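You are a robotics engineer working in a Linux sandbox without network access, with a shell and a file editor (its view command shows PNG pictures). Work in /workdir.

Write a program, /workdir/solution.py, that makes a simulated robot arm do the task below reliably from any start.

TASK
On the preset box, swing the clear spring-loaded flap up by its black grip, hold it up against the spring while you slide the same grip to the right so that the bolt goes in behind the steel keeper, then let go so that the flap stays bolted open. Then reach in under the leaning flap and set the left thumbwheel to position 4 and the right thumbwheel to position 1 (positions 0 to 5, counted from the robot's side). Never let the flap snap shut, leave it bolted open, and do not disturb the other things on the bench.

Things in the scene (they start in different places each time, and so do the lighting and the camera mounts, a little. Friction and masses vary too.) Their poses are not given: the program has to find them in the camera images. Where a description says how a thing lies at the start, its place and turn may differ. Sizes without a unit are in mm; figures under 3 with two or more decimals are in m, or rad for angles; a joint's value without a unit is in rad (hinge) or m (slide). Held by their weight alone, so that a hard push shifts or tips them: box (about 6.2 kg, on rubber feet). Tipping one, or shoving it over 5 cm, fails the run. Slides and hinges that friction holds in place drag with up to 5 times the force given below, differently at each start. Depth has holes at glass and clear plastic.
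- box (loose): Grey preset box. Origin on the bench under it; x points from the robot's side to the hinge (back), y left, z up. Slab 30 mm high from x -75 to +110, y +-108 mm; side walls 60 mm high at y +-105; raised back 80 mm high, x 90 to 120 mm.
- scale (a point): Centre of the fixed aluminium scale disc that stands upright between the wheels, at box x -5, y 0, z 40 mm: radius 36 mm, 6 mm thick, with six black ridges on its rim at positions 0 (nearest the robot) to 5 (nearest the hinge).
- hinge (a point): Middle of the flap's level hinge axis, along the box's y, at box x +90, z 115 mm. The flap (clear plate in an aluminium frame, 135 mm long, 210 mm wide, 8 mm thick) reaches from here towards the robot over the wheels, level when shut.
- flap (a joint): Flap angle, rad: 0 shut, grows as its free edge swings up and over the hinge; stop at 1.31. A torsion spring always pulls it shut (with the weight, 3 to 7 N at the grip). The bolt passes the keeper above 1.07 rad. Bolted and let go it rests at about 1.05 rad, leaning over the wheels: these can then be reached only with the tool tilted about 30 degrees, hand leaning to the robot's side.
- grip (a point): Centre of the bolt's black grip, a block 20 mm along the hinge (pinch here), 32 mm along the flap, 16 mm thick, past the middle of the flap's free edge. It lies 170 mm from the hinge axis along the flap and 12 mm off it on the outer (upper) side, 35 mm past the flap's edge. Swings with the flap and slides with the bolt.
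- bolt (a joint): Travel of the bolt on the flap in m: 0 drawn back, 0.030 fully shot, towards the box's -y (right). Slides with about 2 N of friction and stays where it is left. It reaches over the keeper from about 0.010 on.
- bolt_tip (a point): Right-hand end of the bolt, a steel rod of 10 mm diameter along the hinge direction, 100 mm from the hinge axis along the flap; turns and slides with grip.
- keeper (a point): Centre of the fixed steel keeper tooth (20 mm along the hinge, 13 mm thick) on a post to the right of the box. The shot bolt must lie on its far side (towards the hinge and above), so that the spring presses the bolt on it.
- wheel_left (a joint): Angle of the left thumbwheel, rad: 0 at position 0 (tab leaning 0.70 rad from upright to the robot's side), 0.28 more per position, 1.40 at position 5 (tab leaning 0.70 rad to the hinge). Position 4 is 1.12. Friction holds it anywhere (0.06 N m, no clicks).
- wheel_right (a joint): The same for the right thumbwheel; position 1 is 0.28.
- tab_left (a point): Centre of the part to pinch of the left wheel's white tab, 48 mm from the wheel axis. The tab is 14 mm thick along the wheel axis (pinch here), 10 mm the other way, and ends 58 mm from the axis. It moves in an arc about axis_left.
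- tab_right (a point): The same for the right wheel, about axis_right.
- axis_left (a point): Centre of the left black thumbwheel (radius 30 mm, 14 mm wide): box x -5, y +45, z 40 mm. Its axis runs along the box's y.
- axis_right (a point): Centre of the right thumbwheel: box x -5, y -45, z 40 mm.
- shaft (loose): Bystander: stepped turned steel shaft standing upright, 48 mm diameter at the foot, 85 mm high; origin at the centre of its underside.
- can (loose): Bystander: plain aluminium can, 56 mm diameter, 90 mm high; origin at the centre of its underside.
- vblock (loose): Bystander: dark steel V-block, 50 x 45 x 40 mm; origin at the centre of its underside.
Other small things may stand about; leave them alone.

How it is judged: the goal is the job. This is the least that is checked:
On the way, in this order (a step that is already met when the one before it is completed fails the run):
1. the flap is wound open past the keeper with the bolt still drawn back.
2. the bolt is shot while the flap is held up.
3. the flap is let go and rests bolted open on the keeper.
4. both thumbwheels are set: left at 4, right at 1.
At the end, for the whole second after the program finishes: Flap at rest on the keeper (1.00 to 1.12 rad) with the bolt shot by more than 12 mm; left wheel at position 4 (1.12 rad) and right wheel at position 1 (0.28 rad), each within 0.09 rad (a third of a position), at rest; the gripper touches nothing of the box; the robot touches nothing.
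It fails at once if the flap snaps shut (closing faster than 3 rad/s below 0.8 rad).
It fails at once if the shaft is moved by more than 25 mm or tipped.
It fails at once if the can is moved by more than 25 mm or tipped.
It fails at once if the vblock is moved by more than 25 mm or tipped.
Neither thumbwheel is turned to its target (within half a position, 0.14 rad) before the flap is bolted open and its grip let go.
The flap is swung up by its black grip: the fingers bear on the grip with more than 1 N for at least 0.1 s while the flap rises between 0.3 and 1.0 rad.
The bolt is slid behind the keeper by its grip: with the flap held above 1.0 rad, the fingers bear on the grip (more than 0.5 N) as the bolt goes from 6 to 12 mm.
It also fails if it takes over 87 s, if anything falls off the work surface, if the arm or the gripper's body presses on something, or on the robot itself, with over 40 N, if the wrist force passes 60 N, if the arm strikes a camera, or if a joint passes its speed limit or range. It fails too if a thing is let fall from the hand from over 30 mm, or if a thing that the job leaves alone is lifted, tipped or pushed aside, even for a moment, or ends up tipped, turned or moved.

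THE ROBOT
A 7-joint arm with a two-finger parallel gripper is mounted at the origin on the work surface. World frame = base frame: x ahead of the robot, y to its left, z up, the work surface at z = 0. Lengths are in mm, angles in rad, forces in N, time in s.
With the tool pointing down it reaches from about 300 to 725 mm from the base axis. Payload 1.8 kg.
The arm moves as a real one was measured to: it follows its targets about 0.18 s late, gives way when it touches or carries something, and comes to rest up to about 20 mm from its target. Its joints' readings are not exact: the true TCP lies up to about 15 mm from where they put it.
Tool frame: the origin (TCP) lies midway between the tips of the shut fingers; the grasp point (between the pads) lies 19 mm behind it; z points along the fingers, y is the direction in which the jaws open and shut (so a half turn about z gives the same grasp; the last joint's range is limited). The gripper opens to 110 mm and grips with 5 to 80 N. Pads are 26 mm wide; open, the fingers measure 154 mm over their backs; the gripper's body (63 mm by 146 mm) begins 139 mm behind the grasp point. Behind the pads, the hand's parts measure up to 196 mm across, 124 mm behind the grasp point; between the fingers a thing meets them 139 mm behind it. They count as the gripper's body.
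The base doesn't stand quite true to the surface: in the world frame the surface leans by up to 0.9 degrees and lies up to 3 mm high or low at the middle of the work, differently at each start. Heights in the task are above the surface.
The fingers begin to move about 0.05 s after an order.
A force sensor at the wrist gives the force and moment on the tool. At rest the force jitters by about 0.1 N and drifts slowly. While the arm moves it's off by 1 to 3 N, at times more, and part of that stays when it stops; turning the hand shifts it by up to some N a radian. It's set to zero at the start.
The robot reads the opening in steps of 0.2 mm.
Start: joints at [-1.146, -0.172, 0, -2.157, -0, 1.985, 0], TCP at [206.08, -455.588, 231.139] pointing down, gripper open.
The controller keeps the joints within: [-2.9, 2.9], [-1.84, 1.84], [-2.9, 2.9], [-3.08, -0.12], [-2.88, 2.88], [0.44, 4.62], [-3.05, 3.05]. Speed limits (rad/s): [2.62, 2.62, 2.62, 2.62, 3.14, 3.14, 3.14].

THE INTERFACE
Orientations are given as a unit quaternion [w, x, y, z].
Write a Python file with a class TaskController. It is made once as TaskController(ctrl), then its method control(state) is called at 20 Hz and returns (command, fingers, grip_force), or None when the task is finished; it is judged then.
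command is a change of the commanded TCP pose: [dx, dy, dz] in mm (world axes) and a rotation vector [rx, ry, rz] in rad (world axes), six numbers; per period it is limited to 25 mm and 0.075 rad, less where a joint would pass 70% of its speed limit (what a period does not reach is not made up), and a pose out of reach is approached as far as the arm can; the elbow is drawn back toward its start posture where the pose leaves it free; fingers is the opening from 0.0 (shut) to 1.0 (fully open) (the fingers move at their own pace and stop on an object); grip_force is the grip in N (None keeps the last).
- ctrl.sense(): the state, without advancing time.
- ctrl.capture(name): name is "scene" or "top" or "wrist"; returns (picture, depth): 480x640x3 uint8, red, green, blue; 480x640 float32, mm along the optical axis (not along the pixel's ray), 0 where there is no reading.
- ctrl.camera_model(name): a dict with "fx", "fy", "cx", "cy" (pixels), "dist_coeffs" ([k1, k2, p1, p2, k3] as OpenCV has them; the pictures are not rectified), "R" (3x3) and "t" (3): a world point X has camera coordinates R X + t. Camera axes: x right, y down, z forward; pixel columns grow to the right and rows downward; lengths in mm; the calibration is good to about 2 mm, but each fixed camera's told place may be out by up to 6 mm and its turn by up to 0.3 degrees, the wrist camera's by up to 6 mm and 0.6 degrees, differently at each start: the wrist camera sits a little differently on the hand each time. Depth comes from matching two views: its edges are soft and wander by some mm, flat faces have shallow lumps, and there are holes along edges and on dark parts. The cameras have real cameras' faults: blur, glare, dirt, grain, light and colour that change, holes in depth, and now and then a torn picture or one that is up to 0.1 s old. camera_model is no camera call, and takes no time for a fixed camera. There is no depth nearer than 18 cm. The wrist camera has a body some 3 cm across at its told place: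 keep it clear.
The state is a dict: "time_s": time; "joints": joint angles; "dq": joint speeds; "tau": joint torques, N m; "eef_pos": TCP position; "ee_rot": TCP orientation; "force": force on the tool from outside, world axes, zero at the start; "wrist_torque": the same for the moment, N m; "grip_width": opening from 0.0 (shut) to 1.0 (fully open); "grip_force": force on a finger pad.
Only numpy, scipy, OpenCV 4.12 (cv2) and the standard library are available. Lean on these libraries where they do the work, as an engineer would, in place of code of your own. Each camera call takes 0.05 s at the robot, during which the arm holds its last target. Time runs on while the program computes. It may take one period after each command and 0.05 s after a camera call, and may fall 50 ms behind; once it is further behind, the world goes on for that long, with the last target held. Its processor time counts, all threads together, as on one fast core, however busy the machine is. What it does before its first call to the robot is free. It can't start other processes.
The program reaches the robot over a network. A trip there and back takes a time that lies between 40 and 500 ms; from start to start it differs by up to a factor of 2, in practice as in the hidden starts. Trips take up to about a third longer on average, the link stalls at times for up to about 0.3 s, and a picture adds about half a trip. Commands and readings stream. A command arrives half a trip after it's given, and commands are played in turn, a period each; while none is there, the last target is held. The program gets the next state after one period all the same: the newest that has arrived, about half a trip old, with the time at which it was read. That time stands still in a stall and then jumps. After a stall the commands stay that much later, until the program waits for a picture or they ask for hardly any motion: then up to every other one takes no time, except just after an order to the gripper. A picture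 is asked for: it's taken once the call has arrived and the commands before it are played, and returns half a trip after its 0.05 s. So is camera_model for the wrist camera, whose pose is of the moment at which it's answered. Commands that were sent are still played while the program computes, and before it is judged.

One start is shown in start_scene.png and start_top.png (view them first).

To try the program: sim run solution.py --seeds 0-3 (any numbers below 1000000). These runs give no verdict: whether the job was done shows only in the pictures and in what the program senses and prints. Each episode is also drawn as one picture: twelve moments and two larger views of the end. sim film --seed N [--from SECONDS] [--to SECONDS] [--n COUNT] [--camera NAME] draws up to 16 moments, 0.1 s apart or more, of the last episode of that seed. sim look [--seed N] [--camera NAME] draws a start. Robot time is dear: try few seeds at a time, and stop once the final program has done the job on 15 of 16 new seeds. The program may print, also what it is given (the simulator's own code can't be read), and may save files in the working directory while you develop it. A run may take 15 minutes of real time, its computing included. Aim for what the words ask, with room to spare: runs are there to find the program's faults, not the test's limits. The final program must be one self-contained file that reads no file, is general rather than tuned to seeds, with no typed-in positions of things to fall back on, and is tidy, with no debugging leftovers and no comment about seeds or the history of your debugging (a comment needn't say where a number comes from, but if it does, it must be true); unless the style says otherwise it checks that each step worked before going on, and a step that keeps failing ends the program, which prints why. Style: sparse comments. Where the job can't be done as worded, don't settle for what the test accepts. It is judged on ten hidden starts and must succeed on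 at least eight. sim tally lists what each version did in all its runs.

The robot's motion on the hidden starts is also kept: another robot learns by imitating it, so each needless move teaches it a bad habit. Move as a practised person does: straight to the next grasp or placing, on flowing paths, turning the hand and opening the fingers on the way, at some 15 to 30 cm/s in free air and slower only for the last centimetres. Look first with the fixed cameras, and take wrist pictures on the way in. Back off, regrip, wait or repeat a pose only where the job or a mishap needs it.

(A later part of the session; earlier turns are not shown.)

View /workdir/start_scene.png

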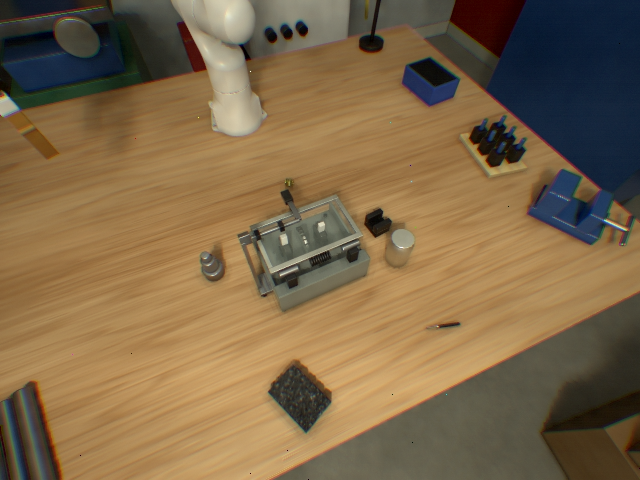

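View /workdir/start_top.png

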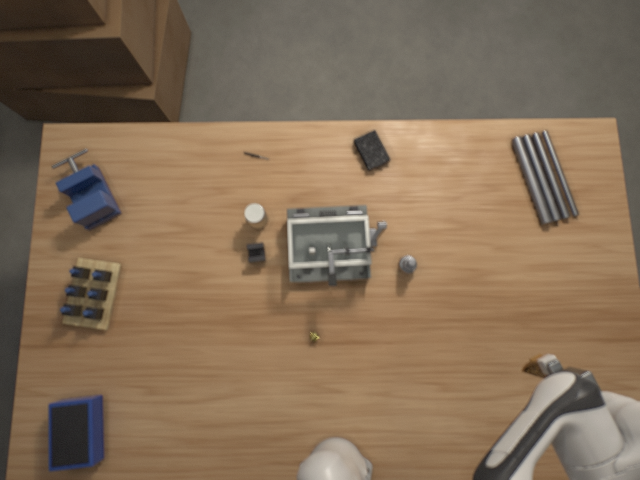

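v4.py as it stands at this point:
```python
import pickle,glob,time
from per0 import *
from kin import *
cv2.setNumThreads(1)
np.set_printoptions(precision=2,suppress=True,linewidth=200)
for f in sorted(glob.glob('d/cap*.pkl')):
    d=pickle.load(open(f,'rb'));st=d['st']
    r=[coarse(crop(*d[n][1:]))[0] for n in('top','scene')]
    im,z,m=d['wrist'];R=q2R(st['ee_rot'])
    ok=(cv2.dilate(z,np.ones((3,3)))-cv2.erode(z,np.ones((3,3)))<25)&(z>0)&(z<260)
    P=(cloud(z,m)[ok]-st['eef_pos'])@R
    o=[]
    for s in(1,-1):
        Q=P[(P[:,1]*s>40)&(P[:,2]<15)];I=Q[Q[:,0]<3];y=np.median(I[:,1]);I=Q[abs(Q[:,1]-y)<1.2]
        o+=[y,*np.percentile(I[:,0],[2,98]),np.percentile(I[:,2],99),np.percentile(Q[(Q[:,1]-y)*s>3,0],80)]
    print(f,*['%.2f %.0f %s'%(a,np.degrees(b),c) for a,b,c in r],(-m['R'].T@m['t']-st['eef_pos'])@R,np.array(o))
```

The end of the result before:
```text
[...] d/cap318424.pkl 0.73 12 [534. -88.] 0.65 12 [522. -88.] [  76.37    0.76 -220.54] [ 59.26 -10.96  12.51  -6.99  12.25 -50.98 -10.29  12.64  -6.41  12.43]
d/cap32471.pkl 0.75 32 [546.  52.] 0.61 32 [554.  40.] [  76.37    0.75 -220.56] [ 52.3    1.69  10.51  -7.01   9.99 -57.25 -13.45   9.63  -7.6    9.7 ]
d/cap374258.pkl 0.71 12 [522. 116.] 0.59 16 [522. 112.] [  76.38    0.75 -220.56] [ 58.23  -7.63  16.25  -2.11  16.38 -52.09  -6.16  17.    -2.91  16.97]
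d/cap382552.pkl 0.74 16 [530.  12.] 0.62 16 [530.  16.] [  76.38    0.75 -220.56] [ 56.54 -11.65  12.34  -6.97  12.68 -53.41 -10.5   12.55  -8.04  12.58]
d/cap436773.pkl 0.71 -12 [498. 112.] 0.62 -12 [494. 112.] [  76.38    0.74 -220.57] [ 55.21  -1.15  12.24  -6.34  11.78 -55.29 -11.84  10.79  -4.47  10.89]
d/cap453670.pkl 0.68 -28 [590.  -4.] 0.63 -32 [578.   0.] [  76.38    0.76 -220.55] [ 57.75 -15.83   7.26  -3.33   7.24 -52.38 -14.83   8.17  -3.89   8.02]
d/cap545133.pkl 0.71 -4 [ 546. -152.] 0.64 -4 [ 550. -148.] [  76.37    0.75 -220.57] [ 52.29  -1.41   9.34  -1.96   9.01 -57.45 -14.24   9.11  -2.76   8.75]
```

```bash
cd /workdir; cat > solution.py <<'E'
"""Bolt the preset box's flap open, then set its two thumbwheels. Units: mm, rad, N, s."""
from collections import deque, namedtuple

import cv2
import numpy as np
from scipy.interpolate import BPoly
from scipy.optimize import least_squares
from scipy.spatial.transform import Rotation, Slerp

cv2.setNumThreads(1)

DT = 0.05
FULL_OPENING = 110.0
EY = np.array([0.0, 1.0, 0.0])

HINGE = np.array([90.0, 0.0, 115.0])
GRIP_ON_FLAP = np.array([-170.0, 0.0, 12.0])
GRIP_RADIUS = np.linalg.norm(GRIP_ON_FLAP)
FLAP_HELD, FLAP_RESTING = 1.20, 1.05
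BOLT_TRAVEL = 30.0
TAB_RADIUS, TAB_UPRIGHT = 48.0, 0.70

Wheel = namedtuple("Wheel", "name axis goal")
WHEELS = (Wheel("right", np.array([-5.0, -45.0, 40.0]), 0.28),
          Wheel("left", np.array([-5.0, 45.0, 40.0]), 1.12))

GRIP_TILT = np.radians(20)
GRIP_DEPTH, TAB_DEPTH = 16.0, 11.0  # how far behind the fingertips each is pinched
GRIP_OPENING, TAB_OPENING = 56.0, 44.0
GRIP_FORCE, TAB_FORCE = 25.0, 20.0
WHEEL_TOLERANCE = 0.04
ATTEMPTS = 3

# Blocks are (x0, x1, y0, y1, z0, z1); drums lie along y and are (x, z, radius, y0, y1).
BODY_BLOCKS = [(-400, 400, -400, 400, -50, 0), (-75, 110, -108, 108, 0, 30),
               (-75, 110, 102, 108, 0, 60), (-75, 110, -108, -102, 0, 60),
               (90, 120, -108, 108, 0, 80), (90, 110, 60, 80, 80, 116), (90, 110, -80, -60, 80, 116)]
BODY_DRUMS = [(-5, 40, 36, -3, 3), (-5, 40, 30, 38, 52), (-5, 40, 30, -52, -38),
              (90, 115, 7, 50, 90), (90, 115, 7, -90, -50)]
FRAME_BLOCKS = [(-135, -123, -105, 105, -6, 6), (-22, -10, -105, 105, -6, 6),
                (-135, -10, 93, 105, -6, 6), (-135, -10, -105, -93, -6, 6)]
BOLT_BLOCKS = [(-186, -154, -10, 10, 4, 20), (-154, -97, -6, 6, 9, 15)]
BOLT_DRUMS = [(-100, 12, 5, -106, 0)]
TAB_BLOCK = [(-5, 5, -7, 7, 28, 58)]


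class Failure(Exception):
    pass


class Pose:
    def __init__(self, rot, pos):
        self.rot, self.pos = rot, np.asarray(pos, float)

    def __mul__(self, other):
        return Pose(self.rot * other.rot, self.outward(other.pos))

    def outward(self, points):
        return points @ self.rot.as_matrix().T + self.pos

    def inward(self, points):
        return (points - self.pos) @ self.rot.as_matrix()


def about_y(angle):
    c, s = np.cos(angle), np.sin(angle)
    return np.array([[c, 0, s], [0, 1, 0], [-s, 0, c]])


def grip_point(flap, bolt=0.0):
    return HINGE + about_y(flap) @ GRIP_ON_FLAP - bolt * EY


def tab_point(wheel, angle):
    return wheel.axis + about_y(angle - TAB_UPRIGHT) @ [0, 0, TAB_RADIUS]


def tab_tilt(angle):
    """The deeper a tab lies under the flap, the more the hand has to lean."""
    return np.radians(24 + 12 * angle / 1.4)


def hand_pose(state):
    return Pose(Rotation.from_quat(state["ee_rot"], scalar_first=True), state["eef_pos"])


def progress(length, speed, ramp_up=0.35, ramp_down=0.45):
    """Share of a move done after each period, for a smooth start and stop."""
    duration = max(length / speed + (ramp_up + ramp_down) / 2, 0.4)
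    t = np.arange(DT / 2, duration, DT)
    ease = np.clip([t / ramp_up, (duration - t) / ramp_down], 0, 1)
    rate = np.prod(np.sin(ease * np.pi / 2) ** 2, axis=0)
    return np.minimum(np.cumsum(rate) / rate.sum(), 1.0)


def depth_points(depth, model, max_step, stride=1):
    """Camera-frame points, without the smeared ones along edges."""
    kernel = np.ones((3, 3), np.uint8)
    nearest = cv2.erode(np.where(depth > 0, depth, np.float32(1e5)), kernel)
    good = (depth > 0) & (cv2.dilate(depth, kernel) - nearest < max_step)
    v, u = (i * stride for i in np.nonzero(good[::stride, ::stride]))
    if not len(u):
        return np.empty((0, 3))
    K = np.array([[model["fx"], 0, model["cx"]], [0, model["fy"], model["cy"]], [0, 0, 1]])
    xy = cv2.undistortPoints(np.c_[u, v].astype(np.float32)[:, None], K, np.asarray(model["dist_coeffs"]))
    return np.c_[xy[:, 0], np.ones(len(u))] * depth[v, u, None]


def camera_pose(model):
    R = np.asarray(model["R"])
    return Pose(Rotation.from_matrix(R.T), -R.T @ model["t"])


def thinned(points, count):
    return points[np.linspace(0, len(points) - 1, min(count, len(points))).astype(int)]


def signed_distance(*excess):
    outside = np.sqrt(sum(np.maximum(e, 0) ** 2 for e in excess))
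    return (outside + np.minimum(np.maximum.reduce(excess), 0)).min(axis=0)


def block_distance(points, blocks):
    b = np.array(blocks, float)[:, :, None]
    return signed_distance(*(np.maximum(b[:, 2 * i] - points[:, i], points[:, i] - b[:, 2 * i + 1])
                             for i in range(3)))


def drum_distance(points, drums):
    x, z, radius, y0, y1 = np.array(drums, float).T[:, :, None]
    return signed_distance(np.sqrt((points[:, 0] - x) ** 2 + (points[:, 2] - z) ** 2) - radius,
                           np.maximum(y0 - points[:, 1], points[:, 1] - y1))


def box_distance(points, flap, bolt):
    on_flap = (points - HINGE) @ about_y(flap)
    on_bolt = on_flap + bolt * EY
    return np.minimum.reduce([block_distance(points, BODY_BLOCKS), drum_distance(points, BODY_DRUMS),
                              block_distance(on_flap, FRAME_BLOCKS),
                              block_distance(on_bolt, BOLT_BLOCKS), drum_distance(on_bolt, BOLT_DRUMS)])


class BoxSearch:
    """Finds the shut box by matching three height layers seen from above."""
    CELL, REACH = 5.0, 28
    LOW, HIGH = np.array([150.0, -500.0]), np.array([950.0, 500.0])
    LAYERS = ((108, 140), (72, 88), (24, 36))

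    def __init__(self):
        X, Y = np.mgrid[-self.REACH:self.REACH + 1, -self.REACH:self.REACH + 1] * self.CELL
        self.templates = {}
        for yaw in np.radians(np.arange(-72, 73, 4)):
            x, y = X * np.cos(yaw) + Y * np.sin(yaw), Y * np.cos(yaw) - X * np.sin(yaw)

            def patch(x0, x1, half_width):
                return (x >= x0) & (x <= x1) & (abs(y) <= half_width)

            flap = patch(-45, 82, 105) & ~patch(-33, 68, 93) | patch(-96, -45, 10)
            template = np.dstack([flap, patch(98, 120, 108), patch(-75, -50, 100)]).astype(np.float32)
            self.templates[yaw] = template / template.sum()

    def find(self, points, near=None):
        points = points[np.all((points[:, :2] > self.LOW) & (points[:, :2] < self.HIGH), axis=1)]
        bench = thinned(points[abs(points[:, 2]) < 35], 2000)
        if len(bench) < 200:
            return 0.0, None
        plane = np.array([0, 0, np.median(bench[:, 2])])
        for band in (12, 5):
            flat = bench[abs(bench[:, 2] - bench[:, :2] @ plane[:2] - plane[2]) < band]
            plane = np.linalg.lstsq(np.c_[flat[:, :2], np.ones(len(flat))], flat[:, 2], rcond=None)[0]
        height = points[:, 2] - points[:, :2] @ plane[:2] - plane[2]
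        i, j = ((points[:, :2] - self.LOW) / self.CELL).astype(int).T
        grid = np.zeros((*((self.HIGH - self.LOW) / self.CELL).astype(int), 3), np.float32)
        for layer, (low, high) in enumerate(self.LAYERS):
            inside = (height > low) & (height < high)
            grid[i[inside], j[inside], layer] = 1
        best = 0.0, None
        for yaw, template in self.templates.items():
            if near is not None and abs(yaw - near.rot.as_rotvec()[2]) > 0.11:
                continue
            _, score, _, (col, row) = cv2.minMaxLoc(cv2.matchTemplate(grid, template, cv2.TM_CCORR))
            if score > best[0]:
                xy = self.LOW + (np.array([row, col]) + self.REACH + 0.5) * self.CELL
                best = score, Pose(Rotation.from_euler("z", yaw), [*xy, xy @ plane[:2] + plane[2]])
        return best


Fit = namedtuple("Fit", "box flap bolt share")


def fit_box(points, box, flap, bolt):
    """Refine the box's pose, flap angle and bolt travel on world points."""
    local = box.inward(points)
    local = local[(abs(local[:, 0] - 10) < 135) & (abs(local[:, 1]) < 122)]
    if len(local) < 1000:
        return Fit(box, flap, bolt, 0.0)
    # One point per cell, so that thin parts weigh as much as the wide level faces.
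    cells = np.round(local / 2.5).astype(np.int64) @ [1, 1 << 10, 1 << 20]
    local = local[np.unique(cells, return_index=True)[1]]
    level = (local[:, 2] < 8) | (abs(local[:, 2] - 30) < 6)
    local = np.vstack([thinned(local[level], 250), thinned(local[~level], 900)])

    def correction(x):
        return Pose(Rotation.from_rotvec(x[3:6] / 100), x[:3])

    def residuals(x):
        return box_distance(correction(x).inward(local), flap + x[6] / 100, bolt + x[7])

    x = np.zeros(8)
    for scale in (4.0, 1.0):
        result = least_squares(residuals, x, loss="soft_l1" if scale > 2 else "cauchy", f_scale=scale, max_nfev=7)
        x = result.x
    return Fit(box * correction(x), flap + x[6] / 100, bolt + x[7], np.mean(abs(result.fun) < 2))


def fit_tab(local, wheel):
    """The wheel's angle from box-frame points, or None if its tab is not seen."""
    p = local - wheel.axis
    radius = np.hypot(p[:, 0], p[:, 2])
    p = thinned(p[(abs(p[:, 1]) < 5.5) & (radius > 35) & (radius < 62) & (p[:, 2] > 15)], 150)
    if len(p) < 12:
        return None
    angles = np.arange(-0.1, 1.5, 0.01)
    turned = np.vstack([p @ about_y(a - TAB_UPRIGHT) for a in angles])
    distance = block_distance(turned, TAB_BLOCK).reshape(len(angles), -1)
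    cost = np.log1p((distance / 1.5) ** 2).mean(axis=1)
    if np.mean(abs(distance[cost.argmin()]) < 2) < 0.6:
        return None
    return angles[cost < cost.min() + 0.03].mean()


def finger_offset(points):
    """How far the open fingers appear from their true place, given tool-frame points."""
    offsets = []
    for side in (1, -1):
        finger = points[(abs(points[:, 1] * side - 62) < 20) & (abs(points[:, 0]) < 25) & (points[:, 2] < 15)]
        pad = finger[finger[:, 0] < 3]
        if len(pad) < 30:
            return None
        y = np.median(pad[:, 1])
        pad, front = finger[abs(finger[:, 1] - y) < 1.2], finger[(finger[:, 1] - y) * side > 3]
        if len(front) < 30:
            return None
        offsets.append([np.percentile(front[:, 0], 80) - 12.5, y - side * FULL_OPENING / 2,
                        np.percentile(pad[:, 2], 99) + 5.3])
    if np.any(abs(np.subtract(*offsets)) > [3, 3, 6]):
        return None
    return np.mean(offsets, axis=0)


class TaskController:
    def __init__(self, ctrl):
        self.ctrl = ctrl
        self.search = BoxSearch()
        self.opening, self.squeeze = FULL_OPENING, GRIP_FORCE
        self.job = self.run()

    def control(self, state):
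        self.state = state
        try:
            return next(self.job, None)
        except Failure as reason:
            print(f"Stopped: {reason}")
            return None

    def run(self):
        self.target = self.sent = hand_pose(self.state)
        self.trail = deque([self.target.pos] * 4, maxlen=4)
        self.expected = self.target.pos
        self.bias = np.zeros(3)
        self.force_zero = np.zeros(3)
        self.find_box()
        self.calibrate_wrist()
        yield from self.open_flap()
        yield from self.set_wheels()

    # Motion

    def step(self, target, trim=np.eye(3)):
        """Send one period's target. The arm's standing error is integrated away within `trim`."""
        change = 0.3 * (self.trail[0] - self.expected)
        self.expected = self.expected + change
        self.trail.append(target.pos)
        gain = 0.11 / (1 + (np.linalg.norm(change) / DT / 70) ** 2)
        error = self.expected - self.state["eef_pos"]
        self.bias = np.clip(self.bias + gain * trim @ np.clip(error, -8, 8), -35, 35)
        command = Pose(target.rot, target.pos + self.bias)
        delta = np.r_[command.pos - self.sent.pos, (command.rot * self.sent.rot.inv()).as_rotvec()]
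        self.target, self.sent = target, command
        return delta, self.opening / FULL_OPENING, self.squeeze

    def step_holding(self, target, direction):
        """Like step, but firm only along `direction` (box frame); across it the hand yields to force."""
        along = self.box.rot.apply(direction)
        along = np.outer(along, along)
        across = (np.eye(3) - along) @ self.force()
        excess = max(np.linalg.norm(across) - 2.5, 0)
        self.bias = self.bias + 0.08 * across * excess / (excess + 2.5)
        return self.step(target, along)

    def force(self):
        return self.state["force"] - self.force_zero

    def speed(self):
        return np.abs(self.state["dq"]).max()

    def pinch_pose(self, point, tilt, depth):
        """Hand pose that has the box-frame point `depth` behind the fingertips."""
        rot = Rotation.from_euler("xy", [np.pi, -tilt])
        return self.box * Pose(rot, point + rot.apply([0, 0, depth]))

    def pinched_point(self, depth):
        return self.box.inward(hand_pose(self.state).outward(np.array([0, 0, -depth])))

    def glide(self, goal, speed, via=(), ramp_down=0.45):
        """Free move on a Bezier curve with the control points `via`."""
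        curve = BPoly(np.array([self.target.pos, *via, goal.pos])[:, None], [0, 1])
        u = np.linspace(0, 1, 60)
        arc = np.r_[0, np.cumsum(np.linalg.norm(np.diff(curve(u), axis=0), axis=1))]
        turn = Slerp([0, 1], Rotation.concatenate([self.target.rot, goal.rot]))
        for share in progress(arc[-1], speed, ramp_down=ramp_down):
            if np.linalg.norm(self.force()) > 25:
                raise Failure("the hand ran into something")
            yield self.step(Pose(turn(share), curve(np.interp(share * arc[-1], arc, u))))

    def settle(self, tolerance, timeout=1.2):
        for _ in range(round(timeout / DT)):
            if np.linalg.norm(self.state["eef_pos"] - self.target.pos) < tolerance and self.speed() < 0.09:
                return
            yield self.step(self.target)

    def pinch(self, width, force):
        """Shut the fingers; tells whether a thing of that width is between them."""
        self.force_zero = self.state["force"]
        self.opening, self.squeeze = 0.0, force
        self.free_bias = self.bias
        for _ in range(30):
            yield self.step(self.target, np.zeros((3, 3)))
            gap = self.state["grip_width"] * FULL_OPENING
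            if gap < width + 3 and self.state["grip_force"] > 0.6 * force:
                return gap > width - 4
        return False

    def release(self, opening):
        self.opening = opening
        for _ in range(30):
            yield self.step(self.target, np.zeros((3, 3)))
            if self.state["grip_width"] * FULL_OPENING > opening - 12:
                break
        else:
            raise Failure("the fingers did not open")
        self.target = Pose(self.target.rot, self.sent.pos - self.free_bias)
        self.bias = self.free_bias

    # Seeing

    def find_box(self):
        for name in ("top", "scene") * 2:
            model = self.ctrl.camera_model(name)
            points = depth_points(self.ctrl.capture(name)[1], model, 40, stride=2)
            score, self.box = self.search.find(camera_pose(model).outward(points))
            if score > 0.35:
                return
        raise Failure("the box was not found")

    def calibrate_wrist(self):
        self.lens = self.ctrl.camera_model("wrist")
        hand, camera = hand_pose(self.ctrl.sense()), camera_pose(self.lens)
        self.mount = Pose(hand.rot.inv() * camera.rot, hand.inward(camera.pos))
        for _ in range(ATTEMPTS):
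            depth = self.ctrl.capture("wrist")[1]
            near = np.where(depth < 300, depth, 0)
            offset = finger_offset(self.mount.outward(depth_points(near, self.lens, 25)))
            if offset is not None:
                self.mount.pos -= offset
                return
        raise Failure("the wrist camera does not see the fingers")

    def wrist_points(self):
        depth = self.ctrl.capture("wrist")[1]
        state = self.ctrl.sense()
        p = self.mount.outward(depth_points(depth, self.lens, 9, stride=2))
        on_fingers = ((p[:, 2] < 4) & (abs(p[:, 0]) < 17)
                      & (abs(p[:, 1]) > state["grip_width"] * FULL_OPENING / 2 - 2))
        return hand_pose(state).outward(p[~on_fingers])

    def look_at_flap(self):
        for _ in range(ATTEMPTS):
            points = self.wrist_points()
            score, rough = self.search.find(points, near=self.box)
            if score > 0.25:
                fit = fit_box(points, rough, 0.0, 0.0)
                if fit.share > 0.6 and abs(fit.flap) < 0.05:
                    self.box, self.bolt = fit.box, max(fit.bolt, 0.0)
                    return
        raise Failure("the wrist camera does not find the shut flap")

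    def look_at_wheel(self, wheel):
        """Updates the box's pose and the angles of the wheels in sight, of which `wheel` must be one."""
        for _ in range(ATTEMPTS):
            points = self.wrist_points()
            fit = fit_box(points, self.box, FLAP_RESTING, BOLT_TRAVEL)
            seen = {w.name: fit_tab(fit.box.inward(points), w) for w in WHEELS}
            if fit.share > 0.6 and seen[wheel.name] is not None:
                self.box = fit.box
                self.angles.update({name: a for name, a in seen.items() if a is not None})
                return True
        return False

    # The flap

    def flap_angle(self):
        arm = self.pinched_point(GRIP_DEPTH) - HINGE
        return np.arctan2(arm[2], -arm[0]) - np.arctan2(GRIP_ON_FLAP[2], -GRIP_ON_FLAP[0])

    def step_flap(self, flap, bolt, direction=None):
        if np.linalg.norm(self.force()) > 40:
            raise Failure("the flap is jammed")
        if direction is None:
            direction = about_y(flap) @ np.cross(EY, GRIP_ON_FLAP) / GRIP_RADIUS
        return self.step_holding(self.pinch_pose(grip_point(flap, bolt), GRIP_TILT, GRIP_DEPTH), direction)

    def take_grip(self):
        self.opening = GRIP_OPENING
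        via = [self.pinch_pose(grip_point(0), GRIP_TILT, -120).pos]
        for _ in range(ATTEMPTS):
            yield from self.glide(self.pinch_pose(grip_point(0), GRIP_TILT, -55), 280, via)
            yield from self.settle(12)
            self.look_at_flap()
            grip = grip_point(0, self.bolt)
            yield from self.glide(self.pinch_pose(grip, GRIP_TILT, GRIP_DEPTH), 130,
                                  [self.pinch_pose(grip, GRIP_TILT, -25).pos])
            yield from self.settle(3)
            if (yield from self.pinch(20, GRIP_FORCE)):
                return
            yield from self.release(GRIP_OPENING)
            via = []
        raise Failure("the flap's grip could not be pinched")

    def raise_flap(self, start):
        # Aiming a little to the left keeps the bolt drawn back against its stop.
        for share in progress((FLAP_HELD - start) * GRIP_RADIUS, 150):
            yield self.step_flap(start + share * (FLAP_HELD - start), self.bolt * (1 - share) - 2 * share)
        for _ in range(40):
            if self.flap_angle() > FLAP_HELD - 0.05:
                return
            yield self.step_flap(FLAP_HELD, -2)
        raise Failure("the flap did not rise past the keeper")

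    def shoot_bolt(self):
        start = self.pinched_point(GRIP_DEPTH)[1]
        for share in np.r_[progress(BOLT_TRAVEL, 60, 0.25, 0.25), np.ones(40)]:
            yield self.step_flap(FLAP_HELD, share * (BOLT_TRAVEL + 3) - 2, EY)
            travel = start - self.pinched_point(GRIP_DEPTH)[1]
            blocked = self.box.rot.apply(EY) @ self.force() > 20
            if share == 1 and (travel > BOLT_TRAVEL - 4 or blocked):
                break
        return travel > 20

    def rest_flap(self):
        """Lower the flap until the keeper takes the spring's load; tells whether it did."""
        up = self.box.rot.apply(about_y(FLAP_RESTING) @ [0, 0, 1])
        flap = FLAP_HELD
        while self.flap_angle() > 0.92 and flap > 0.8:
            flap -= DT * (0.3 if flap > 1.05 else 0.15)
            yield self.step_flap(flap, BOLT_TRAVEL + 1)
            if up @ self.force() > 2 and self.flap_angle() < 1.14:
                return True
        return False

    def open_flap(self):
        yield from self.take_grip()
        start = 0.0
        for _ in range(ATTEMPTS):
            yield from self.raise_flap(start)
            if (yield from self.shoot_bolt()) and (yield from self.rest_flap()):
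                yield from self.release(TAB_OPENING)
                return
            start, self.bolt = self.flap_angle(), BOLT_TRAVEL
        raise Failure("the bolt does not catch behind the keeper")

    # The wheels

    def above_tab(self, wheel, clearance):
        angle = self.angles.get(wheel.name, TAB_UPRIGHT)
        return self.pinch_pose(tab_point(wheel, angle), tab_tilt(angle), -clearance)

    def turn_tab(self, wheel, start, end):
        def step_at(angle):
            if np.linalg.norm(self.force()) > 35:
                raise Failure(f"the {wheel.name} wheel is jammed")
            pose = self.pinch_pose(tab_point(wheel, angle), tab_tilt(angle), TAB_DEPTH)
            return self.step_holding(pose, about_y(angle - TAB_UPRIGHT)[:, 0])

        for share in progress(abs(end - start) * TAB_RADIUS, 55):
            yield step_at(start + share * (end - start))
        for _ in range(40):
            if (end - self.hand_angle(wheel)) * np.sign(end - start) < 0.015:
                break
            yield step_at(end)

    def hand_angle(self, wheel):
        arm = self.pinched_point(TAB_DEPTH) - wheel.axis
        return np.arctan2(arm[0], arm[2]) + TAB_UPRIGHT

    def set_wheel(self, wheel):
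        angle = self.angles[wheel.name]
        yield from self.glide(self.above_tab(wheel, -TAB_DEPTH), 110, [self.above_tab(wheel, 20).pos])
        yield from self.settle(2.5)
        if (yield from self.pinch(14, TAB_FORCE)):
            for _ in range(ATTEMPTS):
                held = self.hand_angle(wheel)
                yield from self.turn_tab(wheel, held, held + wheel.goal - angle)
                self.angles[wheel.name] = wheel.goal
                self.look_at_wheel(wheel)
                angle = self.angles[wheel.name]
                if abs(angle - wheel.goal) < WHEEL_TOLERANCE:
                    break
        yield from self.release(TAB_OPENING)

    def set_wheels(self):
        self.angles = {}
        wheel = WHEELS[0]
        via = [self.target.pos + self.box.rot.apply([-90, 0, 0])]
        for _ in range(2 * ATTEMPTS + 1):
            yield from self.glide(self.above_tab(wheel, 40), 200, via)
            yield from self.settle(10)
            if not self.look_at_wheel(wheel):
                raise Failure(f"the {wheel.name} wheel's tab is not seen")
            unset = [w for w in WHEELS if abs(self.angles.get(w.name, np.inf) - w.goal) > 0.06]
            if not unset:
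                print("Done: flap bolted open, wheels at", {k: round(float(a), 3) for k, a in self.angles.items()})
                return
            if wheel in unset:
                yield from self.set_wheel(wheel)
                unset.remove(wheel)
            via = [self.above_tab(wheel, 55).pos]
            wheel = unset[0] if unset else wheel
        raise Failure("the wheels could not be set")
E
cat > devtail.py <<'E'

import pickle, time, os, random
_TC=TaskController
_rec={'log':[],'pics':[],'fits':[],'ev':[]}
_fb,_ft=fit_box,fit_tab
def fit_box(p,b,f,bo):
    t=time.process_time();r=_fb(p,b,f,bo)
    _rec['fits'].append((p.astype('f4'),b.rot.as_matrix(),b.pos,f,bo,r.box.rot.as_matrix(),r.box.pos,r.flap,r.bolt))
    print('  fit d',np.round(b.inward(r.box.pos),1),'rot',np.round(np.degrees((b.rot.inv()*r.box.rot).as_rotvec()),1),'flap %.3f bolt %.1f share %.2f  %.0fms'%(r.flap,r.bolt,r.share,1e3*(time.process_time()-t)));return r
def fit_tab(l,w):
    r=_ft(l,w);print('     tab',w.name,r if r is None else round(r,3));return r
class _C:
    def __init__(s,c):s.c=c
    def __getattr__(s,n):return getattr(s.c,n)
    def capture(s,n):
        r=s.c.capture(n);_rec['pics'].append((n,r[0],r[1],s.c.sense()));return r
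class TaskController(_TC):
    def __init__(s,c):super().__init__(_C(c));s.last=None
    def control(s,st):
        try: r=super().control(st)
        except Exception:
            import traceback;print(traceback.format_exc());r=None
        if r is None:
            _rec['mount']=(s.mount.rot.as_matrix(),s.mount.pos);_rec['lens']=s.lens
            n='d/run_%03d_%+04d.pkl'%tuple(s.box.pos[:2]);print(n,'t',st['time_s']);pickle.dump(_rec,open('/workdir/'+n,'wb'));return None
        g=s.job;ph=[]
        while g is not None: ph.append(g.gi_code.co_name);g=g.gi_yieldfrom
        ph='/'.join(ph[2:])
        _rec['log'].append((ph,st,s.target.pos,s.sent.pos,s.expected,s.force(),s.box.rot.as_matrix(),s.box.pos,s.target.rot.as_matrix()))
        return r
E
cat > dev.sh <<'E'
cat solution.py devtail.py > dev.py; sim run dev.py --seeds $1
E
cat > t1.py <<'E'
import pickle,glob,time
from solution import *
np.set_printoptions(precision=2,suppress=True,linewidth=200)
S=BoxSearch()
for f in sorted(glob.glob('d/cap*.pkl')):
    d=pickle.load(open(f,'rb'));o=[]
    for n in('top','scene'):
        t=time.process_time();im,z,m=d[n];s,b=S.find(camera_pose(m).outward(depth_points(z,m,40,2)));o+=[s,*b.pos,b.rot.as_rotvec()[2],time.process_time()-t]
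    im,z,m=d['wrist'];h=hand_pose(d['st']);c=camera_pose(m);M=Pose(h.rot.inv()*c.rot,h.inward(c.pos))
    print(np.array(o),finger_offset(M.outward(depth_points(np.where(z<300,z,0),m,25))))
log,pics=pickle.load(open('d/ex1.pkl','rb'))
for n,im,z,m,a,b,c in pics[2:]:
    t=time.process_time();P=camera_pose(m).outward(depth_points(z,m,9,2));P=P[P[:,2]<165];t1=time.process_time();s,b=S.find(P,Pose(Rotation.from_euler('z',-.2),[0,0,0]));t2=time.process_time();f=fit_box(P,b,0,0)
    print(s,b.pos,f.box.pos,np.degrees(f.box.rot.as_rotvec()),f[1:],t1-t,t2-t1,time.process_time()-t2)
E
OMP_NUM_THREADS=1 python3 t1.py
```

```text
[  0.53 527.5  -17.5    9.98  -0.28   1.1    0.51 522.5  -17.5    6.9   -0.21   0.85] [-3.56  3.01 -0.07]
[  0.55 587.5  -47.5    3.89  -0.28   0.82   0.52 592.5  -47.5    5.98  -0.28   0.78] [-0.62  3.25 -2.64]
[  0.53 547.5   22.5    4.62  -0.28   0.82   0.51 552.5   27.5   -3.07  -0.21   0.79] [-1.65 -0.37 -0.31]
[  0.55 537.5    2.5   -2.54  -0.28   0.81   0.48 537.5    2.5    7.01  -0.28   0.8 ] [1.16 1.61 6.5 ]
[  0.55 532.5  -87.5    0.09   0.21   0.84   0.54 522.5  -87.5    3.14   0.21   0.78] [-0.08  4.11  0.12]
[  0.55 547.5   52.5    0.72   0.56   0.81   0.46 557.5   37.5   -0.88   0.56   0.77] [-2.62 -2.56  0.4 ]
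[  0.57 522.5  117.5    1.14   0.21   0.76   0.45 522.5  112.5    2.79   0.28   0.76] [4.23 3.05 4.45]
[  0.55 527.5   12.5    2.65   0.28   0.77   0.51 527.5   17.5   -4.14   0.28   0.76] [ 0.2   1.55 -1.32]
[  0.54 497.5  112.5    0.47  -0.21   0.76   0.46 497.5  112.5    3.35  -0.14   0.76] [-1.06 -0.07  1.2 ]
[  0.5  587.5   -2.5   -0.45  -0.49   0.77   0.52 577.5   -2.5   -2.34  -0.49   0.76] [-4.76  2.67  3.24]
[   0.51  547.5  -147.5    -2.77   -0.07    0.78    0.56  547.5  -147.5     0.75   -0.07    0.75] [-3.56 -2.6   4.87]
0.6943699717521667 [522.5  -22.5    9.18] [524.32 -24.12   9.38] [ -0.06  -0.67 -13.21] (np.float64(-0.0002961525434708156), np.float64(0.29100563998914314), np.float64(0.9104347826086957)) 0.04149429499999968 0.06718504199999842 0.12844661900000176
0.7010723948478699 [522.5  -22.5    8.97] [524.75 -22.64   9.26] [  0.01  -0.72 -13.17] (np.float64(-0.00047850944736671806), np.float64(0.09667009279543487), np.float64(0.9078260869565218)) 0.01960499200000143 0.06614660400000005 0.1111697619999994
0.4410187602043152 [522.5  -32.5    7.93] [525.55 -31.94   8.25] [ -0.42  -0.68 -13.5 ] (np.float64(-0.002168318218430254), np.float64(0.9369634217132934), np.float64(0.8860869565217391)) 0.009477840000002402 0.06628099699999979 0.11143903899999685
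0.4008042812347412 [522.5  -32.5    6.61] [522.8  -32.59   7.03] [ -0.34  -0.43 -12.87] (np.float64(-0.0037410647200373237), np.float64(0.5795569334669433), np.float64(0.8939130434782608)) 0.015720232999999695 0.06718222299999965 0.11258621200000007
0.5348525643348694 [522.5  -17.5    8.44] [524.5  -18.55   8.78] [  0.22  -0.59 -12.83] (np.float64(-0.0016563131009851575), np.float64(0.05395083862424334), np.float64(0.9060869565217391)) 0.018932750999997694 0.06734221800000029 0.11328591800000254
```

```bash
cd /workdir; python3 - <<'E'
s=open('solution.py').read()
s=s.replace("from scipy.interpolate","from scipy.fft import irfft2, rfft2\nfrom scipy.interpolate")
s=s.replace("""    CELL, REACH = 5.0, 28
    LOW, HIGH = np.array([150.0, -500.0]), np.array([950.0, 500.0])
""","""    CELL, SHAPE = 5.0, (160, 200)
    LOW = np.array([150.0, -500.0])
    HIGH = LOW + CELL * np.array(SHAPE)
""")
s=s.replace("""        X, Y = np.mgrid[-self.REACH:self.REACH + 1, -self.REACH:self.REACH + 1] * self.CELL
        self.templates = {}
        for yaw in np.radians(np.arange(-72, 73, 4)):""","""        X, Y = np.meshgrid(*(np.fft.fftfreq(n, 1 / n) * self.CELL for n in self.SHAPE), indexing="ij")
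        self.spectra = {}
        for yaw in np.radians(np.arange(-72, 73, 3)):""")
s=s.replace("""np.dstack([flap, patch(98, 120, 108), patch(-75, -50, 100)]).astype(np.float32)
            self.templates[yaw] = template / template.sum()""","""np.array([flap, patch(98, 120, 108), patch(-75, -50, 100)], np.float32)
            self.spectra[yaw] = rfft2(template / template.sum()).conj()""")
s=s.replace("np.zeros((*((self.HIGH - self.LOW) / self.CELL).astype(int), 3), np.float32)","np.zeros((3, *self.SHAPE), np.float32)")
s=s.replace("""grid[i[inside], j[inside], layer] = 1
        best = 0.0, None
        for yaw, template in self.templates.items():""","""grid[layer, i[inside], j[inside]] = 1
        seen = rfft2(grid)
        best = 0.0, None
        for yaw, spectrum in self.spectra.items():""")
s=s.replace("cv2.matchTemplate(grid, template, cv2.TM_CCORR)","irfft2((seen * spectrum).sum(axis=0))").replace("+ self.REACH + 0.5","+ 0.5")
s=s.replace("model, 40, stride=2)","model, 40)").replace("if score > 0.35","if score > 0.4")
open('solution.py','w').write(s)
E
sed -i 's/m,40,2/m,40/' t1.py; OMP_NUM_THREADS=1 python3 t1.py; bash dev.sh 0
```

```text
[  0.76 527.5  -12.5   10.23  -0.26   0.49   0.64 517.5  -17.5    7.03  -0.21   0.08] [-3.56  3.01 -0.07]
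[  0.75 587.5  -47.5    3.87  -0.31   0.14   0.65 592.5  -47.5    6.07  -0.31   0.18] [-0.62  3.25 -2.64]
[  0.75 547.5   27.5    4.56  -0.26   0.1    0.66 552.5   27.5   -3.08  -0.21   0.08] [-1.65 -0.37 -0.31]
[  0.74 537.5    2.5   -2.53  -0.31   0.08   0.63 537.5    2.5    6.94  -0.31   0.08] [1.16 1.61 6.5 ]
[  0.77 532.5  -87.5    0.04   0.21   0.14   0.67 522.5  -87.5    3.23   0.21   0.08] [-0.08  4.11  0.12]
[  0.78 547.5   52.5    0.62   0.58   0.08   0.65 552.5   37.5   -0.87   0.58   0.08] [-2.62 -2.56  0.4 ]
[  0.76 522.5  117.5    1.21   0.26   0.08   0.65 522.5  112.5    2.78   0.26   0.08] [4.23 3.05 4.45]
[  0.78 527.5   12.5    2.53   0.26   0.13   0.65 527.5   17.5   -4.13   0.26   0.08] [ 0.2   1.55 -1.32]
[  0.75 497.5  112.5    0.48  -0.16   0.08   0.65 497.5  112.5    3.46  -0.16   0.08] [-1.06 -0.07  1.2 ]
[  0.74 587.5   -2.5   -0.4   -0.52   0.08   0.66 577.5   -2.5   -2.17  -0.52   0.08] [-4.76  2.67  3.24]
[   0.74  547.5  -147.5    -2.84   -0.05    0.08    0.66  547.5  -147.5     0.77   -0.05    0.08] [-3.56 -2.6   4.87]
0.6943700313568115 [522.5  -22.5    9.18] [524.32 -24.12   9.38] [ -0.06  -0.67 -13.21] (np.float64(-0.0002961525434708156), np.float64(0.29100563998914314), np.float64(0.9104347826086957)) 0.009011815000000034 0.006339942999999959 0.11523854100000008
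0.7010723948478699 [522.5  -22.5    8.97] [524.75 -22.64   9.26] [  0.01  -0.72 -13.17] (np.float64(-0.00047850944736671806), np.float64(0.09667009279543487), np.float64(0.9078260869565218)) 0.007668221999999947 0.006166572000000148 0.11553011800000013
0.44101881980895996 [522.5  -32.5    7.93] [525.55 -31.94   8.25] [ -0.42  -0.68 -13.5 ] (np.float64(-0.002168318218430254), np.float64(0.9369634217132934), np.float64(0.8860869565217391)) 0.008281148999999655 0.0061630620000001635 0.11496898800000022
0.40536922216415405 [522.5  -27.5    6.57] [523.2  -32.72   6.67] [ -0.43  -0.61 -13.1 ] (np.float64(0.0006112085644261778), np.float64(0.7318534447584966), np.float64(0.8869565217391304)) 0.009218171999999747 0.006934129999999872 0.11547219700000033
0.5382550954818726 [527.5 -17.5   8.5] [524.47 -18.46   8.74] [  0.2   -0.58 -12.8 ] (np.float64(-0.0013042324247272141), np.float64(0.38222698553018036), np.float64(0.9191304347826087)) 0.008180784999999968 0.006261281000000007 0.10781874800000013
seed 0: ran (40.73 s, 0.97 s of it while the program computed)
  peaks (forces smoothed over 0.04 s; joint_speed as a share of its limit): {'wrist_N': 14.95, 'joint_speed': 0.59}
  printed:
      fit d [0.8 1.5 0.2] rot [ 0.1 -0.7 -1.2] flap -0.001 bolt 0.9 share 0.90  120ms
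      fit d [-2.8  5.  -0.9] rot [0.1 0.3 0.7] flap 1.097 bolt 30.0 share 0.87  92ms
         tab right 0.775
         tab left 0.465
      fit d [-3.6  1.  -1.8] rot [0.2 0.3 0.2] flap 1.237 bolt 30.0 share 0.93  88ms
         tab right 0.395
         tab left None
      fit d [1.2 0.2 0.6] rot [ 0.1 -0.  -0. ] flap 1.239 bolt 30.0 share 0.92  84ms
         tab right 0.295
         tab left None
      fit d [ 3.7 -2.1  0.4] rot [-0.1 -0.2 -0.3] flap 1.106 bolt 30.0 share 0.87  100ms
         tab right 0.29
         tab left 0.471
      fit d [-3.5 -1.3 -3.3] rot [0.1 0.3 0.3] flap 0.769 bolt 30.0 share 0.93  100ms
         tab right 0.295
         tab left 1.185
      fit d [-1.2  1.   1.4] rot [ 0.1  0.1 -0. ] flap 1.303 bolt 30.0 share 0.93  84ms
         tab right 0.305
         tab left 1.08
      fit d [ 1.  -1.  -1.1] rot [-0. -0.  0.] flap 0.902 bolt 30.0 share 0.92  96ms
         tab right 0.295
         tab left 1.2
      fit d [0.2 0.5 0.8] rot [ 0.  -0.1 -0.3] flap 0.937 bolt 30.0 share 0.89  116ms
         tab right 0.305
         tab left 1.255
      fit d [-0.7  1.1  0.3] rot [0.2 0.1 0.3] flap 0.859 bolt 30.0 share 0.92  88ms
         tab right 0.295
         tab left 1.115
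      fit d [0.9 0.8 1.1] rot [-0.  -0.1 -0.1] flap 1.128 bolt 30.0 share 0.91  93ms
         tab right None
         tab left 1.105
    Done: flap bolted open, wheels at {'right': 0.295, 'left': 1.105}
    d/run_525_-015.pkl t 38.9583
seed 0 drawn, picture: /workdir/pics/film_13_0.png
1 run
```

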